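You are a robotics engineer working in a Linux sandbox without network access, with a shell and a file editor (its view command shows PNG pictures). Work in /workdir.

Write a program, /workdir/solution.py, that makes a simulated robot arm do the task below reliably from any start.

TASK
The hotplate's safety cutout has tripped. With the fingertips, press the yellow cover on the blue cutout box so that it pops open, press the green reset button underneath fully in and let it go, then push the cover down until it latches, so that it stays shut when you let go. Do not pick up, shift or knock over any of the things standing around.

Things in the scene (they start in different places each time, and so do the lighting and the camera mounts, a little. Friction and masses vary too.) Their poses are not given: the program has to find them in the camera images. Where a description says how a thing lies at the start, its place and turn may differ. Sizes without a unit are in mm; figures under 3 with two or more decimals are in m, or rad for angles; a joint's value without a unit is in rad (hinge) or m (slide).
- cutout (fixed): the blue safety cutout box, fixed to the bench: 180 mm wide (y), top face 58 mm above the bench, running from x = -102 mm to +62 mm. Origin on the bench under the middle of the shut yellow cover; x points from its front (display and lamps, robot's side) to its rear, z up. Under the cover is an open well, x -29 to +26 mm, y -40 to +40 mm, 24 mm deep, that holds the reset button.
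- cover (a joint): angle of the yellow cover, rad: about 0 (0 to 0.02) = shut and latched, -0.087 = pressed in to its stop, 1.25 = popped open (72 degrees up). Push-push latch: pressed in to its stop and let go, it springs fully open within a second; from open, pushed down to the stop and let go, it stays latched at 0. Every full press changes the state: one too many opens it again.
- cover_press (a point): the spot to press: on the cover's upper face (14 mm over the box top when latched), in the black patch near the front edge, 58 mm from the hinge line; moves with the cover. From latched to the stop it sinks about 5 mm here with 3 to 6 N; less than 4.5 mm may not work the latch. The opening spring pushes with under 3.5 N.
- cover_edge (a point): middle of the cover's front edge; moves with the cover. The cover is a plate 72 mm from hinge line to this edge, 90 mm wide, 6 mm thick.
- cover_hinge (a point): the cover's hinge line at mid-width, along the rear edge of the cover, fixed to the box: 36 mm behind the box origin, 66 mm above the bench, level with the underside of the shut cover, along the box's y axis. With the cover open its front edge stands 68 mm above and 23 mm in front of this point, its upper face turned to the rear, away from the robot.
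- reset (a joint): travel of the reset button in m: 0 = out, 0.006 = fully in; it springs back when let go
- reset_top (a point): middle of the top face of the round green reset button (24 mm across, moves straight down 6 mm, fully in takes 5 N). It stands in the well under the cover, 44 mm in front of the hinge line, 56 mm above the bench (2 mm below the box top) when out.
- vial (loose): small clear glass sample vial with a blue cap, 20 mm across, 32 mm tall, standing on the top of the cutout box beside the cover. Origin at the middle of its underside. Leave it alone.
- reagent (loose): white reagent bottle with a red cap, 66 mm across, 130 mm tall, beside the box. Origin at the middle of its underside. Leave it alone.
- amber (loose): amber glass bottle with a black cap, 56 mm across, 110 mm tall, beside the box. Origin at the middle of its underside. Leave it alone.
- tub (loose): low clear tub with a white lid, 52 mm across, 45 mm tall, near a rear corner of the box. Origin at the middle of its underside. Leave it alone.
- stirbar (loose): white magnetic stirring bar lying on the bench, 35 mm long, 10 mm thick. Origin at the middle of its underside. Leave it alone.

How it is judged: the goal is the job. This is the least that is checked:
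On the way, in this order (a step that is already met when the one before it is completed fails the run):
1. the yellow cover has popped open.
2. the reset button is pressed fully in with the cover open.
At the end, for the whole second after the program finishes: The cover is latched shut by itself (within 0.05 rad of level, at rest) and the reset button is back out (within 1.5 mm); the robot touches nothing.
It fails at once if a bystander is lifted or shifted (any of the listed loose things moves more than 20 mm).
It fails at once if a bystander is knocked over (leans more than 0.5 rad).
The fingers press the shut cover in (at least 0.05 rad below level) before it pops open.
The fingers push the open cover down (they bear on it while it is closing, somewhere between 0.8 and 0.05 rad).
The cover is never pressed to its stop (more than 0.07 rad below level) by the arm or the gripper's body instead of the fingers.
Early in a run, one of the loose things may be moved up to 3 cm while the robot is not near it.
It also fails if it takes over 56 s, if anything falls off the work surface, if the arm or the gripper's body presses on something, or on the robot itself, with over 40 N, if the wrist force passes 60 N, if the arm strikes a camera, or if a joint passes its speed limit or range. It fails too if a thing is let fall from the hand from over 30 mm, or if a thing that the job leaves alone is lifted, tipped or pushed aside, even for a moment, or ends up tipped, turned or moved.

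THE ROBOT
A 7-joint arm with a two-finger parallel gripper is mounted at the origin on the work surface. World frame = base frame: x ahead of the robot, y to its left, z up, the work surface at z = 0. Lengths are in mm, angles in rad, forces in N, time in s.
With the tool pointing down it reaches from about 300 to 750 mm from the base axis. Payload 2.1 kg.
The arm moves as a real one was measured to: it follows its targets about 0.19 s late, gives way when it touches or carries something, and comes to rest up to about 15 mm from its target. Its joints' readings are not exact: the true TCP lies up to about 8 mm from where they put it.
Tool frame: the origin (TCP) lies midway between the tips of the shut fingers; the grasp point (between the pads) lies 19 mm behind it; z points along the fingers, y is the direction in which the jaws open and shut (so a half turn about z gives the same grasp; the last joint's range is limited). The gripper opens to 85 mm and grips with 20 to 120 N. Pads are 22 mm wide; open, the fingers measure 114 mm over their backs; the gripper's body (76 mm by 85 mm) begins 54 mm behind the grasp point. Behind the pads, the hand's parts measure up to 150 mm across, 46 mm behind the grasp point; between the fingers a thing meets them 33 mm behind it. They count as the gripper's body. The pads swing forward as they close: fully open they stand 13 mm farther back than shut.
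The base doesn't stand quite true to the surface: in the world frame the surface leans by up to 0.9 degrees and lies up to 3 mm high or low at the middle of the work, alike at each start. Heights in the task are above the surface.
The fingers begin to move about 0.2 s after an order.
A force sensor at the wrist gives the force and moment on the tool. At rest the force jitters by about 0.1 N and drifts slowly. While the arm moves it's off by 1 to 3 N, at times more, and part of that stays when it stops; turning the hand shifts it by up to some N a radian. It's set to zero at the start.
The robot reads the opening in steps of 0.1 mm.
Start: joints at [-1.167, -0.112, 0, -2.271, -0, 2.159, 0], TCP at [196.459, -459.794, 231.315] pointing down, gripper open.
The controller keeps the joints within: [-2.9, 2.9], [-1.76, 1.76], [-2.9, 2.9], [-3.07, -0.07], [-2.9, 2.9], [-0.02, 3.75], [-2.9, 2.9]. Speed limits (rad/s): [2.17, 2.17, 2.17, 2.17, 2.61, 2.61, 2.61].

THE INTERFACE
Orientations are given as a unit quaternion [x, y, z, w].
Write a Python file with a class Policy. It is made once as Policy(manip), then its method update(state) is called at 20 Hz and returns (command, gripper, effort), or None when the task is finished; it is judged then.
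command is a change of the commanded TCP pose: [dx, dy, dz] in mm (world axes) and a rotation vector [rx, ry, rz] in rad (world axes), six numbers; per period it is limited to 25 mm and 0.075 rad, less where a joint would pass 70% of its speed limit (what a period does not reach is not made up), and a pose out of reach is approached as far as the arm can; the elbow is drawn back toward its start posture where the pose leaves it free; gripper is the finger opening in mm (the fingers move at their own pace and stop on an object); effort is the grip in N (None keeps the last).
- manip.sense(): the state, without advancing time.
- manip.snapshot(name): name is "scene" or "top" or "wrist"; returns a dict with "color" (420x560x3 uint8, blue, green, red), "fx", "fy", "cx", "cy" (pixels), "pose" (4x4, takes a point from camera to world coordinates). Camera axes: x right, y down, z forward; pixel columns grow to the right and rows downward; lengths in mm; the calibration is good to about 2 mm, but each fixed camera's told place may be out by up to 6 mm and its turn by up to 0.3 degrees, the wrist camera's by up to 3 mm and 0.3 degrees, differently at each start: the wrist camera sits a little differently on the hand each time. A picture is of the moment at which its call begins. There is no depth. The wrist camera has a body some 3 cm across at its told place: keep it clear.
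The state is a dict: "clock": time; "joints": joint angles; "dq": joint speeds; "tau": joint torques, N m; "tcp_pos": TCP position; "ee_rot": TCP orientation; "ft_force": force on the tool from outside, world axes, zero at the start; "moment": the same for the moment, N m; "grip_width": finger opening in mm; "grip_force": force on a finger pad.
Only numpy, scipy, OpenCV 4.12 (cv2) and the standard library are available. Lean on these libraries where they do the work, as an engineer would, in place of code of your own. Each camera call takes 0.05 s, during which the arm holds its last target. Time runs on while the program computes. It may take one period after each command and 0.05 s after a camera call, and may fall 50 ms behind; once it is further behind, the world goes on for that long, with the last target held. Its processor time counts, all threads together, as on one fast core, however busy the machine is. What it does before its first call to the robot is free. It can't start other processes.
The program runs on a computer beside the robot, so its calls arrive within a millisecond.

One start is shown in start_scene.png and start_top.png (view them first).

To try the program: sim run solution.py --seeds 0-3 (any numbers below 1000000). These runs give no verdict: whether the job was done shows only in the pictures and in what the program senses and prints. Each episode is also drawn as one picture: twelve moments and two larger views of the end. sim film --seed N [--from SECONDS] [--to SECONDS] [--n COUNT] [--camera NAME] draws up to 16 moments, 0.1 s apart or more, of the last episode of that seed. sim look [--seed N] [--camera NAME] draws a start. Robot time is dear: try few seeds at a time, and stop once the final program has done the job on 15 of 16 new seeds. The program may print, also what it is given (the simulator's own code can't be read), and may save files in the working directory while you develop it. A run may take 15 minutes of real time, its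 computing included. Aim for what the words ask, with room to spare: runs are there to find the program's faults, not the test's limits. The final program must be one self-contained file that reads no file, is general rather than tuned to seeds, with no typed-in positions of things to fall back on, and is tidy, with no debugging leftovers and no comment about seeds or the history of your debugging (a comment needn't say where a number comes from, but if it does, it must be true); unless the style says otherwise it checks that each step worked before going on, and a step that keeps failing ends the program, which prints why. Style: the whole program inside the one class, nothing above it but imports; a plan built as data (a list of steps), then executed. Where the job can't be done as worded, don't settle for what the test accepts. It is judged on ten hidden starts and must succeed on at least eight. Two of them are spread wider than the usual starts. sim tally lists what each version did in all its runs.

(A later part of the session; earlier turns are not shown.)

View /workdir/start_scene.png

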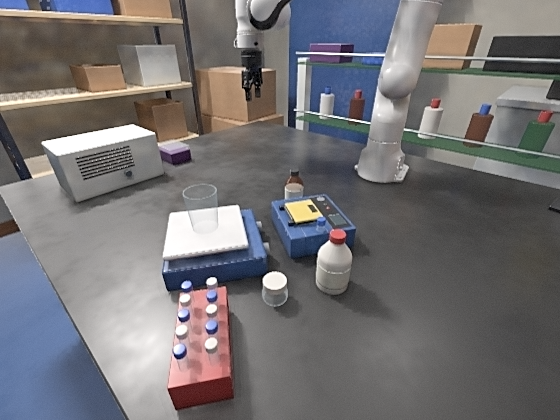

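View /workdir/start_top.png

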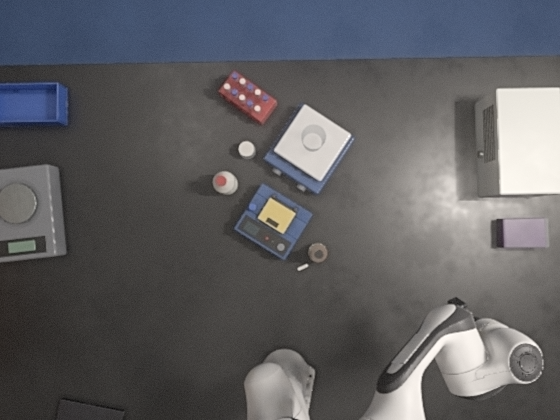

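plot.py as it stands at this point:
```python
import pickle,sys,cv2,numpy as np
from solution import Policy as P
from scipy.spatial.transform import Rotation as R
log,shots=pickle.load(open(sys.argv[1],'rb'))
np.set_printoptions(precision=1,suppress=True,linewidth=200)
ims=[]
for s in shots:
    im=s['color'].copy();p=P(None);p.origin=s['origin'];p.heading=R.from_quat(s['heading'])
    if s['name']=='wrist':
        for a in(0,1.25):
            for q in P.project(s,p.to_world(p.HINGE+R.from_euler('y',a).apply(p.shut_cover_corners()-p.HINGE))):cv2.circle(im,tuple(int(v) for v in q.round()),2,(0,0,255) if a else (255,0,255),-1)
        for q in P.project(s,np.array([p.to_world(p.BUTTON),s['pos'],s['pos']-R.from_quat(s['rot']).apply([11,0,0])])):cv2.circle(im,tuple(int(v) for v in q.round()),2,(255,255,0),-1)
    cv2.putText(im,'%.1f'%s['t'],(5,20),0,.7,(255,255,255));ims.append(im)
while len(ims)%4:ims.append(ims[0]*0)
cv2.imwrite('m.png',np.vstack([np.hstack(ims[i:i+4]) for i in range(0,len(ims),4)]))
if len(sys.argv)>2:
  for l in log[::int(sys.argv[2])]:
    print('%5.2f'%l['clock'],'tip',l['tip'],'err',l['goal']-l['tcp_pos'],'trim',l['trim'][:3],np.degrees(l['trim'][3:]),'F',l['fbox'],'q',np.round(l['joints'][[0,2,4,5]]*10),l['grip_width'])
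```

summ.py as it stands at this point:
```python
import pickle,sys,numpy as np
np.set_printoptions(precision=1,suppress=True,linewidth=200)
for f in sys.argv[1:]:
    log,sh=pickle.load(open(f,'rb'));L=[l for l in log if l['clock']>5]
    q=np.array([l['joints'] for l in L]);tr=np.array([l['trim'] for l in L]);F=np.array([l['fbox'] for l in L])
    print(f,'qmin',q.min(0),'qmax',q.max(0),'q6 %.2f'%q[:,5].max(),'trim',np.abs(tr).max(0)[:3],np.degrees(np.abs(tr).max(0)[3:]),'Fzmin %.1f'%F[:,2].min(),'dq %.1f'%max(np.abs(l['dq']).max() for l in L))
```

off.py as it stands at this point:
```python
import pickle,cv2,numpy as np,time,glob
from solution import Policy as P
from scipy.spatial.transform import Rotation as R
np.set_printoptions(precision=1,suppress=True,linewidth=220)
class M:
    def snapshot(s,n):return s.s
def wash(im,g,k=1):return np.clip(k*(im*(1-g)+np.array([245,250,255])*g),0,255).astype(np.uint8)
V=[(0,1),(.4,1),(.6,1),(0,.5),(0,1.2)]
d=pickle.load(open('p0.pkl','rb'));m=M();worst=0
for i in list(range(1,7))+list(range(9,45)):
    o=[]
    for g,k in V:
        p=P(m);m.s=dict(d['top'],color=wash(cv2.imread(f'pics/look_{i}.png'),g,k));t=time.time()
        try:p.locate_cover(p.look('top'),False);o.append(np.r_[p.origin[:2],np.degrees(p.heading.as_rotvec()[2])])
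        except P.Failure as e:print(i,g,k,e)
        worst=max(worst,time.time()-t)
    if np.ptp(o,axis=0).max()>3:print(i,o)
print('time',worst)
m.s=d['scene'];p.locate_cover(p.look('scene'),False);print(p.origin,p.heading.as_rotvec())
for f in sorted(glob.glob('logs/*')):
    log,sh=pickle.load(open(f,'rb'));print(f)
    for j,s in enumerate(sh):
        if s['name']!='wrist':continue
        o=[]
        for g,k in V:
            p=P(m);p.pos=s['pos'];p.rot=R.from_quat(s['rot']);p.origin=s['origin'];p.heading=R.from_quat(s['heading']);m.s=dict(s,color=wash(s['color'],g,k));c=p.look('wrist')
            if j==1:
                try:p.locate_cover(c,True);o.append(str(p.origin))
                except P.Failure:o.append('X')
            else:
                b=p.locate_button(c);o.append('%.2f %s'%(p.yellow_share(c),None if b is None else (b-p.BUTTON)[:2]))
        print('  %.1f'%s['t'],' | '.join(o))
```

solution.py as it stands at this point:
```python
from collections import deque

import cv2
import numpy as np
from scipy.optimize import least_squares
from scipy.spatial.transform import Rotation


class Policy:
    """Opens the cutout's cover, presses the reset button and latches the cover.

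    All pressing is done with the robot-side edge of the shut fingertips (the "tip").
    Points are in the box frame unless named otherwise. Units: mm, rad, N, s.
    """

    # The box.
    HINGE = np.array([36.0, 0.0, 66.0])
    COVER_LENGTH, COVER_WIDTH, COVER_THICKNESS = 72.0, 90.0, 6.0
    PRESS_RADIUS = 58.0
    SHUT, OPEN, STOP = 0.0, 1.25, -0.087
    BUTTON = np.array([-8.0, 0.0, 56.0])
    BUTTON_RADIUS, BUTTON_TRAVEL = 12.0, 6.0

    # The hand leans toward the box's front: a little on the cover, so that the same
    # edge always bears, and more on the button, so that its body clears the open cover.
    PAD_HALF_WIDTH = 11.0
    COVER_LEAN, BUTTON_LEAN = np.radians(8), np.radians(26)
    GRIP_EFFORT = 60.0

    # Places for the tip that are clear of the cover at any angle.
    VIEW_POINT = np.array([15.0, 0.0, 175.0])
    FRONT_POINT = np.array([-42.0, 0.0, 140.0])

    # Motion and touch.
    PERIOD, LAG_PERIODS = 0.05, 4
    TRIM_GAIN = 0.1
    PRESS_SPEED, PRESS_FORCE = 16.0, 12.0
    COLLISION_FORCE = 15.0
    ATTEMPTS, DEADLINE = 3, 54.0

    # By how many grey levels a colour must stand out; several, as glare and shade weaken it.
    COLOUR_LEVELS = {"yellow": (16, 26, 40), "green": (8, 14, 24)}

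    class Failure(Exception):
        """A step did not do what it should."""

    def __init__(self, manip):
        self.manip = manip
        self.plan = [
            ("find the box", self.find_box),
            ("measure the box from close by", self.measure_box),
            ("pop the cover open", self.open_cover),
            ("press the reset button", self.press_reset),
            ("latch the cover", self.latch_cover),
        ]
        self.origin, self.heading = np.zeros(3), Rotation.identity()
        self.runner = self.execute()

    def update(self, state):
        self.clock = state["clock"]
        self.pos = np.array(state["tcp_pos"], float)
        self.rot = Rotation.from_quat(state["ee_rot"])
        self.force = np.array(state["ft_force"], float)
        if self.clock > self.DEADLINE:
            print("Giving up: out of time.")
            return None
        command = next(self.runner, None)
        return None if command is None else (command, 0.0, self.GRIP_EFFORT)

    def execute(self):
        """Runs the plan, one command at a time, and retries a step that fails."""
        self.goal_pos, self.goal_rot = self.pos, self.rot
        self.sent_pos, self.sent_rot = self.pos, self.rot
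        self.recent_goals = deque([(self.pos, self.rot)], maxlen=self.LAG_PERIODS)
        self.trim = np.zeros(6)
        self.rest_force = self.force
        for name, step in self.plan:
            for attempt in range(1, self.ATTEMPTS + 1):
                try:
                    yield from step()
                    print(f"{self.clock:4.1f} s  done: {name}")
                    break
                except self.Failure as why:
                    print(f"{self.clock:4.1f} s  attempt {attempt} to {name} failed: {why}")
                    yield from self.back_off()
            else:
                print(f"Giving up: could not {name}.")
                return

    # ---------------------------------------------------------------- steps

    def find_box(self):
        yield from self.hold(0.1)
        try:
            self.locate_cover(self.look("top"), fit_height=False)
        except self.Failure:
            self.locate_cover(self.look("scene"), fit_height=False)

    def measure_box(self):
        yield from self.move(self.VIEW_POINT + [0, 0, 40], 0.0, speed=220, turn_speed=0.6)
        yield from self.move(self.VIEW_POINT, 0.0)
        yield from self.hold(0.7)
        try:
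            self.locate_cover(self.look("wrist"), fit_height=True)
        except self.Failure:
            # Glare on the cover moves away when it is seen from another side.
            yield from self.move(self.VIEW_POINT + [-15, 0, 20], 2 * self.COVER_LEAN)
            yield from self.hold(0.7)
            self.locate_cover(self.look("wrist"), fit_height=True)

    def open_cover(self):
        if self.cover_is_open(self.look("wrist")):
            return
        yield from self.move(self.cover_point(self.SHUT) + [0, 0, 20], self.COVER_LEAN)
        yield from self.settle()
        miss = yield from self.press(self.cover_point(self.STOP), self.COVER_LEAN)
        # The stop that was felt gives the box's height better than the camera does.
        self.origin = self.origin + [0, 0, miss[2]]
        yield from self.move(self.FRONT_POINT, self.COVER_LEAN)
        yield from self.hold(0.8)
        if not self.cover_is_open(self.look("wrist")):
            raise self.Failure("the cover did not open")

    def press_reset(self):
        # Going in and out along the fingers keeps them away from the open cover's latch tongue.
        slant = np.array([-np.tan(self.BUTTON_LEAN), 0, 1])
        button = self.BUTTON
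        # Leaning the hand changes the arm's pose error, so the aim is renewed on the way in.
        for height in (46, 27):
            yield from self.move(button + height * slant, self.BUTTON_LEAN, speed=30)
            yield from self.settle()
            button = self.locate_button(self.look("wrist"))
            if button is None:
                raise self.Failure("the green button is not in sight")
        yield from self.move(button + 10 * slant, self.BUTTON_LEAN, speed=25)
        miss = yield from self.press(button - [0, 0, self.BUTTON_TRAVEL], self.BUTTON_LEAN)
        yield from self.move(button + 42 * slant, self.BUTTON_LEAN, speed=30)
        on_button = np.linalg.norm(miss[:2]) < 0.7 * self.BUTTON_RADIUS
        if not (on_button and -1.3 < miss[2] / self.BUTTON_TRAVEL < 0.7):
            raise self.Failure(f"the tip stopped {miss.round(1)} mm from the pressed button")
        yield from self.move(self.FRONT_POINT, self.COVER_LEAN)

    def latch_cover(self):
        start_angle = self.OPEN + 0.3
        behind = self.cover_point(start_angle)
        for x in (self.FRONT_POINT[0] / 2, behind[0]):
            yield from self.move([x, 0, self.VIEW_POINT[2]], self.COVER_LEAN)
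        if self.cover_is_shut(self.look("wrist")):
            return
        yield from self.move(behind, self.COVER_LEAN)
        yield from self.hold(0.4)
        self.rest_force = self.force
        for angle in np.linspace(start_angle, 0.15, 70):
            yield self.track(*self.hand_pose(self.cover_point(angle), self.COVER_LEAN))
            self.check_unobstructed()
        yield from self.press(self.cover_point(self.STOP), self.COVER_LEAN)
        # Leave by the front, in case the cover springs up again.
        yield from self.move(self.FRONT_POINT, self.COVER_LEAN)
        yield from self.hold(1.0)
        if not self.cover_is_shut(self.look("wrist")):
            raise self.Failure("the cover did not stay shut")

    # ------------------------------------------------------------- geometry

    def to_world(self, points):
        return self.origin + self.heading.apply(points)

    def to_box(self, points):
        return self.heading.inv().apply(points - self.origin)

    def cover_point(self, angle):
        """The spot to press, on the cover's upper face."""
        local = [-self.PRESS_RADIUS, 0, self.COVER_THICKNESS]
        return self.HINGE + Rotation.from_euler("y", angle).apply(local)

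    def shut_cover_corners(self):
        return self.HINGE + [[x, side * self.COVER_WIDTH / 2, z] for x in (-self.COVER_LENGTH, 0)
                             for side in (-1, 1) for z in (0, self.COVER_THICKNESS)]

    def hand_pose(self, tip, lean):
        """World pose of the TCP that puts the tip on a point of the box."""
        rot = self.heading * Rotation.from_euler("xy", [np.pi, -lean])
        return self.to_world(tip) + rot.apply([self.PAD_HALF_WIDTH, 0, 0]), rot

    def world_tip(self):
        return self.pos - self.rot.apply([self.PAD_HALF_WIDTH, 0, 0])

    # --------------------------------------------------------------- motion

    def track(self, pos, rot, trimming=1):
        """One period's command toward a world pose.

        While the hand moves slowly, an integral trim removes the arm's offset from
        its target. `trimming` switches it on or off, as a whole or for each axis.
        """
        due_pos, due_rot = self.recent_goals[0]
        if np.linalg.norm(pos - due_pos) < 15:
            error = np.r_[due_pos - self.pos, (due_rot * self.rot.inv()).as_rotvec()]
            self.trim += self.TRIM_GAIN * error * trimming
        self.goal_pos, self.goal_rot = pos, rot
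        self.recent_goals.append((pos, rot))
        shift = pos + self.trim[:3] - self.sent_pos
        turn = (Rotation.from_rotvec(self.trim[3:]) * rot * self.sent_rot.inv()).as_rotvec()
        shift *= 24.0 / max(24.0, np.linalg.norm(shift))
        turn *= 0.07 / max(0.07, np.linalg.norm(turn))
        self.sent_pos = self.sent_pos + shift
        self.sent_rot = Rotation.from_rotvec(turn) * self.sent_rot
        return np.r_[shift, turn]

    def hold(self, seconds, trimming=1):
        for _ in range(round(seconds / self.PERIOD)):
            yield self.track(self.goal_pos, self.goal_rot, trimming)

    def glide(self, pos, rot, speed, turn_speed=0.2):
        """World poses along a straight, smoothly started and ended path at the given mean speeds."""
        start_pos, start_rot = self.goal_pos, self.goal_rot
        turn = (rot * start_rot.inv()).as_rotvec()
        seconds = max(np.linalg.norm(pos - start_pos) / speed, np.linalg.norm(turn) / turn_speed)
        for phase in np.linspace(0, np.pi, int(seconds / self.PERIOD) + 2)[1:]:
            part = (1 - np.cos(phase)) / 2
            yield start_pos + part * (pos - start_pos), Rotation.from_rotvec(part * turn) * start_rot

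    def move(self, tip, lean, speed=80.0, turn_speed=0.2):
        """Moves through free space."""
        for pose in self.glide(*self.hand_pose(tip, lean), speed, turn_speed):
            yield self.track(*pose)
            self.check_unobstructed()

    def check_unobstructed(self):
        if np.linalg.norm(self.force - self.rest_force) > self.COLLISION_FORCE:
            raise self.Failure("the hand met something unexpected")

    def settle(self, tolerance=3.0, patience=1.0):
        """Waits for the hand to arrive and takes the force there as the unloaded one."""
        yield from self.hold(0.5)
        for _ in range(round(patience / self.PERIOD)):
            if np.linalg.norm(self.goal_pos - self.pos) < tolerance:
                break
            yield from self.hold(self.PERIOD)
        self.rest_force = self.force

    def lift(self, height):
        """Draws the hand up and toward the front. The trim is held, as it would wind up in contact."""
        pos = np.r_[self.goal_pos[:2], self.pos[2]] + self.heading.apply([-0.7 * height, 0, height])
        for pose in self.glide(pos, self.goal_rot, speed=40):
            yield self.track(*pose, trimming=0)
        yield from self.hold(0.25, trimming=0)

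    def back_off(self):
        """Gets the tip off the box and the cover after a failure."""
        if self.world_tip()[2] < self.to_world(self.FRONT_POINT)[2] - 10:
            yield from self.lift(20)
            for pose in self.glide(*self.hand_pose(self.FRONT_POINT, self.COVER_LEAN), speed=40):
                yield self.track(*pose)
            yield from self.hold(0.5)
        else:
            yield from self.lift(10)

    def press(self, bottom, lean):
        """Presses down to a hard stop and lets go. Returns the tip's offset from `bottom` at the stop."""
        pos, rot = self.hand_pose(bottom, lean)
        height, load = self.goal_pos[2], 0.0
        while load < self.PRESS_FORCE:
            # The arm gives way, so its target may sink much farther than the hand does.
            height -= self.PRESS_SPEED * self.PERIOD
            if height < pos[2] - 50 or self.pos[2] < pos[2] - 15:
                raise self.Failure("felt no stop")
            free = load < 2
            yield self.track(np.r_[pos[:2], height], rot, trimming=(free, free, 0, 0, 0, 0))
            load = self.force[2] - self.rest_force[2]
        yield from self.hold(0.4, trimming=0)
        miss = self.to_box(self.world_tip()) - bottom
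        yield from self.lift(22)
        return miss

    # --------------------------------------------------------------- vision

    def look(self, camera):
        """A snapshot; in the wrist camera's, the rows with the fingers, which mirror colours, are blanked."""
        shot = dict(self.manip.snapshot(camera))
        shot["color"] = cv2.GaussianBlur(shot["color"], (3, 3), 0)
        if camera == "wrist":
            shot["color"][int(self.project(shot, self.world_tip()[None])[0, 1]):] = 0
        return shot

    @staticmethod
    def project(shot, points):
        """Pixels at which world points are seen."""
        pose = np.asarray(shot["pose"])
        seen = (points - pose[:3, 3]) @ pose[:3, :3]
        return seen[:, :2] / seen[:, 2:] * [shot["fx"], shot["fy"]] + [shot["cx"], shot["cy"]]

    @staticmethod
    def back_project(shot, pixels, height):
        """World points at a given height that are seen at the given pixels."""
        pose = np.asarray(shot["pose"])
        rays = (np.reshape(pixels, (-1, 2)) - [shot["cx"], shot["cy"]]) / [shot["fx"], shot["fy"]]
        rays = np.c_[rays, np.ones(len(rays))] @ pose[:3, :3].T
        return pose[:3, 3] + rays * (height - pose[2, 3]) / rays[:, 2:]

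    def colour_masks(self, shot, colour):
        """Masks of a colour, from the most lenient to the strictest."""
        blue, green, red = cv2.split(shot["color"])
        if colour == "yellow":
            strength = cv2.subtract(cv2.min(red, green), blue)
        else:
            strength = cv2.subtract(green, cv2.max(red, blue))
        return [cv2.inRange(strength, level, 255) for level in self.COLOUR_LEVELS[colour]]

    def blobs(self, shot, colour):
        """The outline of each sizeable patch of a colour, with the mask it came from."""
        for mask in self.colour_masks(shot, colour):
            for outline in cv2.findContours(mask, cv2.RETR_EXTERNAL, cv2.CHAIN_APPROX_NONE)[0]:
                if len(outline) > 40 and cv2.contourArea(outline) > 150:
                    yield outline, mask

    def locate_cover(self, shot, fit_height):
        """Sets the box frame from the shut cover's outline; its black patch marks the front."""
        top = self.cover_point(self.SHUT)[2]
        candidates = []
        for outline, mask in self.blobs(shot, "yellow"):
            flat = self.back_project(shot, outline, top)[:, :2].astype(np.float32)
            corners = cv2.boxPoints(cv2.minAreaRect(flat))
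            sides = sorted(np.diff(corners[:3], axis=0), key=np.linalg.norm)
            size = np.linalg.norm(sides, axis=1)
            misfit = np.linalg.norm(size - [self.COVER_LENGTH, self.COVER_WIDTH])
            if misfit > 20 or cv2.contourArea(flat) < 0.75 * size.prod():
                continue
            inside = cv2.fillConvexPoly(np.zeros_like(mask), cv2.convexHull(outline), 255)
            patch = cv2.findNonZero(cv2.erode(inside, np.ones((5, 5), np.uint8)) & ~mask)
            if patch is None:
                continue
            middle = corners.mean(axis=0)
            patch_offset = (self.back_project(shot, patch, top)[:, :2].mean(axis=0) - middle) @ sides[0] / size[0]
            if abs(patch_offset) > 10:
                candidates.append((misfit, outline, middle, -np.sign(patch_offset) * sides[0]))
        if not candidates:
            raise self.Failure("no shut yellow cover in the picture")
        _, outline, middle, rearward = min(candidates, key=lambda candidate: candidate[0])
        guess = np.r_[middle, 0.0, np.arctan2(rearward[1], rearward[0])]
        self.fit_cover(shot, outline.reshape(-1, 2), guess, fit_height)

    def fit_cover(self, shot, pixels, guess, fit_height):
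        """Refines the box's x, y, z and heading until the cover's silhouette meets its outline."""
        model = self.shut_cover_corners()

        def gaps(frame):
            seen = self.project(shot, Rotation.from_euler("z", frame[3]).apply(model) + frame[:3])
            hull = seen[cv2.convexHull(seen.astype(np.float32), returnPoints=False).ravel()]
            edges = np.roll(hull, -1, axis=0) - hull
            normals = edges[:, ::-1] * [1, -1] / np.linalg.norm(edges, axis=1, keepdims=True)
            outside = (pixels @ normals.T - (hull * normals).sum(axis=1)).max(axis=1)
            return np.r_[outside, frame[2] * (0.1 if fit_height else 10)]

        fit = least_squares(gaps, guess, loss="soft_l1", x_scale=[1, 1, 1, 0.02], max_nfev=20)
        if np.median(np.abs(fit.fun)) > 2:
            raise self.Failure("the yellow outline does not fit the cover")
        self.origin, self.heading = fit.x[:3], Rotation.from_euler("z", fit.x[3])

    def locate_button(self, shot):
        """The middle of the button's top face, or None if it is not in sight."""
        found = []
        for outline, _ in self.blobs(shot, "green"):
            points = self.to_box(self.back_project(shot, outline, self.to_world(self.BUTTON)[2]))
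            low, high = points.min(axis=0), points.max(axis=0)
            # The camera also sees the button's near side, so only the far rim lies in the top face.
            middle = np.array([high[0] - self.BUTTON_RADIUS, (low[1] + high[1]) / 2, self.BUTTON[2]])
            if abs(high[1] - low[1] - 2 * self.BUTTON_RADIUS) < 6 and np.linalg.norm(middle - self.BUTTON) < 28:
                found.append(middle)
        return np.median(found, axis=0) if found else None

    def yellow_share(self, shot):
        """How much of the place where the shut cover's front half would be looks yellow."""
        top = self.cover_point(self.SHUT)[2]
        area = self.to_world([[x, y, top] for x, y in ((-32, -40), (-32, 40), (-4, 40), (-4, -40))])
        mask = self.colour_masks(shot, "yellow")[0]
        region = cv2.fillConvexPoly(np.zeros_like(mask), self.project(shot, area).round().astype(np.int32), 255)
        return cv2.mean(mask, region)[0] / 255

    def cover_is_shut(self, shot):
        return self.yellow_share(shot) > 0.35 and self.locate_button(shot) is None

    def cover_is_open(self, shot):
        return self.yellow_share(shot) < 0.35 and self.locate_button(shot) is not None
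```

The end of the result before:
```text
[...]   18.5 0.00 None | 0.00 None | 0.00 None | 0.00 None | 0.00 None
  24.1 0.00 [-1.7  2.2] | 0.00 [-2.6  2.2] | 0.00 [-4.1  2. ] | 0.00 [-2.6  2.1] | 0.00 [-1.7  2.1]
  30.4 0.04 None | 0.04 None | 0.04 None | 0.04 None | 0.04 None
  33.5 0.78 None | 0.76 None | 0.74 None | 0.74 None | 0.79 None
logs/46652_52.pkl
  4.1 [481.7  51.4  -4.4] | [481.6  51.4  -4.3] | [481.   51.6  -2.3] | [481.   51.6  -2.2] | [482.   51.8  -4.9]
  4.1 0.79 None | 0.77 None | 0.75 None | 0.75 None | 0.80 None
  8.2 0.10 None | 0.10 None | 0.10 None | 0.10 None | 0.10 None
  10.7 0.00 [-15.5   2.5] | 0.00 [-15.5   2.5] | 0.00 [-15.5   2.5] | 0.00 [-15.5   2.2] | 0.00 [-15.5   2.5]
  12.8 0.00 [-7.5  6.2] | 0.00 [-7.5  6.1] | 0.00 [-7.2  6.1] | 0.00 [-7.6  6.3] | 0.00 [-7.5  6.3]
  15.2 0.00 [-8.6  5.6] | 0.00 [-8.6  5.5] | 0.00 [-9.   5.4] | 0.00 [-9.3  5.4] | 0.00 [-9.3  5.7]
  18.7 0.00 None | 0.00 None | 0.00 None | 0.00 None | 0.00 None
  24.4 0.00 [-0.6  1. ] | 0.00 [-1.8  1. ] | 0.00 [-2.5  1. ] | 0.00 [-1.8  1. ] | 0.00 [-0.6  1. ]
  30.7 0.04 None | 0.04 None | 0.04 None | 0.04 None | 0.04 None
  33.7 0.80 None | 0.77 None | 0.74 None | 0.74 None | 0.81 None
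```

```bash
cd /workdir; python3 - <<'E'
s=open('solution.py').read()
def rep(a,b,n=1):
    global s
    assert s.count(a)==n,a
    s=s.replace(a,b)
rep(', fit_height=False)',')',2)
rep('self.locate_cover(self.look("wrist"), fit_height=True)','self.fit_cover(self.look("wrist"))',2)
rep('''    def locate_cover(self, shot, fit_height):
        """Sets the box frame from the shut cover's outline; its black patch marks the front."""''','''    def locate_cover(self, shot):
        """Sets the box frame roughly from the shut cover, whose black patch marks the front.

        Returns the pixels of the cover's outline.
        """''')
rep('''        guess = np.r_[middle, 0.0, np.arctan2(rearward[1], rearward[0])]
        self.fit_cover(shot, outline.reshape(-1, 2), guess, fit_height)

    def fit_cover(self, shot, pixels, guess, fit_height):
        """Refines the box's x, y, z and heading until the cover's silhouette meets its outline."""
''','''        self.origin = np.r_[middle, 0.0]
        self.heading = Rotation.from_euler("z", np.arctan2(rearward[1], rearward[0]))
        return outline.reshape(-1, 2)

    def fit_cover(self, shot):
        """Fits the box's x, y, z and heading so that the cover's silhouette meets its outline."""
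        pixels = self.locate_cover(shot)
''')
rep('''            outside = (pixels @ normals.T - (hull * normals).sum(axis=1)).max(axis=1)
            return np.r_[outside, frame[2] * (0.1 if fit_height else 10)]

''','''            return (pixels @ normals.T - (hull * normals).sum(axis=1)).max(axis=1)

        guess = np.r_[self.origin, self.heading.as_rotvec()[2]]
''')
rep("if np.median(np.abs(fit.fun)) > 2:","if np.median(np.abs(fit.fun)) > 2 or abs(fit.x[2]) > 14:")
open('solution.py','w').write(s)
E
sed -i "s/p.look('top'),False/p.look('top')/; s/p.look('scene'),False/p.look('scene')/; s/p.locate_cover(c,True)/p.fit_cover(c)/; s/max()>3/max()>5/" off.py; python3 off.py | grep -v '|.*0\.00\|None'
sed -i "s/tip=s.tip()/tip=s.to_box(s.world_tip())/" tail.txt
cat >> tail.txt <<'E'
    def press(s, bottom, lean):
        t0 = len(s.log)
        miss = yield from super().press(bottom, lean)
        L = s.log[t0:]; f = np.array([l['ft_force'][2] for l in L]) - s.rest_force[2]; z = np.array([l['tip'][2] for l in L])
        print('   press miss', miss.round(1), 'peak %.1f' % f.max(), 'travel under load %.1f' % (z[np.argmax(f > 1.2)] - z.min()))
        return miss
E
cat > fault.txt <<'E'

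_Dev = Policy
class Policy(_Dev):
    n = 0
    def press(s, bottom, lean):
        s.n += 1
        if s.n in (1, 4):
            print('   FAULT: press skipped'); yield from s.lift(10); return np.zeros(3)
        return (yield from super().press(bottom, lean))
E
rm logs/*; cat solution.py tail.txt fault.txt > fault.py; sim run fault.py --seeds 7
```

```text
time 0.005068063735961914
[586.5 -77.7   0. ] [ 0.   0.  -0.3]
logs/44318_-33.pkl
  3.9 [516.5 -32.2  -4.3] | [516.2 -32.   -2.8] | [516.6 -32.2  -4.7] | [516.7 -32.3  -5. ] | [516.4 -32.2  -3.2]
logs/46225_-82.pkl
  3.5 [465.6 -82.4  -4.8] | [465.5 -82.2  -3.5] | [465.8 -82.5  -5.6] | [465.8 -82.5  -5.5] | [465.4 -82.4  -4.3]
logs/46652_52.pkl
  4.1 [481.7  51.4  -4.4] | [481.6  51.4  -4.3] | [481.   51.6  -2.3] | [481.   51.6  -2.2] | [482.   51.8  -4.9]
seed 7: ran (48.9 s)
  peaks (forces smoothed over 0.04 s; joint_speed as a share of its limit): {'wrist_N': 16.83, 'joint_speed': 0.36}
  printed:
     0.1 s  done: find the box
     4.8 s  done: measure the box from close by
       FAULT: press skipped
     8.4 s  attempt 1 to pop the cover open failed: the cover did not open
       press miss [0.1 0.5 1.8] peak 13.7 travel under load 5.0
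    16.3 s  done: pop the cover open
       press miss [ 0.2  0.5 -2.4] peak 13.7 travel under load 6.3
    28.2 s  done: press the reset button
       FAULT: press skipped
    36.5 s  attempt 1 to latch the cover failed: the cover did not stay shut
       press miss [-5.4  0.6 -0.5] peak 13.9 travel under load 20.0
    47.5 s  done: latch the cover
    logs/43223_223.pkl
seed 7 drawn, picture: /workdir/pics/film_9_7.png
1 run
```

```bash
cd /workdir; python3 plot.py logs/43223_223.pkl; rm logs/*; cat solution.py tail.txt > dev.py; sim run dev.py --seeds 1000-1003; python3 summ.py logs/*
```

View /workdir/m.png

```text
seed 1000: ran (35.6 s)
  peaks (forces smoothed over 0.04 s; joint_speed as a share of its limit): {'wrist_N': 17.26, 'joint_speed': 0.7}
  printed:
     0.1 s  done: find the box
     4.0 s  done: measure the box from close by
       press miss [-0.9  0.2  0.2] peak 15.2 travel under load 6.0
    11.6 s  done: pop the cover open
       press miss [-0.5 -3.6 -1. ] peak 15.0 travel under load 26.1
    23.6 s  done: press the reset button
       press miss [-2.6  0.2 -0.2] peak 14.8 travel under load 21.1
    34.2 s  done: latch the cover
    logs/44822_5.pkl
seed 1001: ran (34.85 s)
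  peaks (forces smoothed over 0.04 s; joint_speed as a share of its limit): {'wrist_N': 15.81, 'joint_speed': 0.31}
  printed:
     0.1 s  done: find the box
     4.0 s  done: measure the box from close by
       press miss [-1.1 -0.3  1.5] peak 13.4 travel under load 5.6
    11.8 s  done: pop the cover open
       press miss [ 0.8 -0.6 -1.5] peak 13.2 travel under load 6.2
    22.6 s  done: press the reset button
       press miss [-3.1  0.1 -0.2] peak 13.8 travel under load 21.2
    33.5 s  done: latch the cover
    logs/45140_-207.pkl
seed 1002: ran (36.5 s)
  peaks (forces smoothed over 0.04 s; joint_speed as a share of its limit): {'wrist_N': 16.03, 'joint_speed': 0.3}
  printed:
     0.1 s  done: find the box
     4.0 s  done: measure the box from close by
       press miss [-3.3  1.   3.1] peak 14.1 travel under load 5.9
    12.3 s  done: pop the cover open
       press miss [ 1.   0.7 -0.3] peak 13.3 travel under load 6.5
    24.0 s  done: press the reset button
       press miss [-2.5  0.  -0. ] peak 13.9 travel under load 22.2
    35.1 s  done: latch the cover
    logs/44474_-93.pkl
seed 1003: ran (35.5 s)
  peaks (forces smoothed over 0.04 s; joint_speed as a share of its limit): {'wrist_N': 16.2, 'joint_speed': 0.56}
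  printed:
     0.1 s  done: find the box
     3.9 s  done: measure the box from close by
       press miss [-0.1  0.   3.4] peak 14.3 travel under load 5.3
    11.6 s  done: pop the cover open
       press miss [ 0.3 -0.4 -1.8] peak 13.4 travel under load 6.6
    23.6 s  done: press the reset button
       press miss [-3.3 -0.2 -0.3] peak 14.5 travel under load 20.2
    34.1 s  done: latch the cover
    logs/46559_-61.pkl
seed 1000 drawn, picture: /workdir/pics/film_13_1000.png
seed 1001 drawn, picture: /workdir/pics/film_13_1001.png
seed 1002 drawn, picture: /workdir/pics/film_13_1002.png
seed 1003 drawn, picture: /workdir/pics/film_13_1003.png
4 run
logs/44474_-93.pkl qmin [-0.7  0.2  0.1 -2.4 -0.   2.3 -1. ] qmax [-0.2  0.4  0.6 -1.9  0.7  3.1 -0.3] q6 3.15 trim [9.4 4.1 9. ] [1.2 1.4 0.7] Fzmin -1.4 dq 0.8
logs/44822_5.pkl qmin [-0.2 -0.1 -0.4 -2.8 -0.   2.5 -1.9] qmax [ 0.6  0.2  0.2 -2.3  2.   3.1 -0.2] q6 3.15 trim [8.  4.8 9.9] [1.1 1.4 0.6] Fzmin -1.9 dq 1.8
logs/45140_-207.pkl qmin [-0.7  0.1  0.1 -2.4  0.   2.3 -1.7] qmax [-0.4  0.4  0.3 -2.   0.9  2.9 -0.8] q6 2.88 trim [8.5 4.  9. ] [1.4 1.4 0.9] Fzmin -2.6 dq 0.8
logs/46559_-61.pkl qmin [-0.3 -0.1 -0.1 -2.7  0.   2.5 -2. ] qmax [ 0.1  0.2  0.1 -2.3  1.7  3.  -0.5] q6 3.00 trim [ 7.5  4.2 10. ] [0.9 1.3 0.6] Fzmin -1.4 dq 1.4
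```

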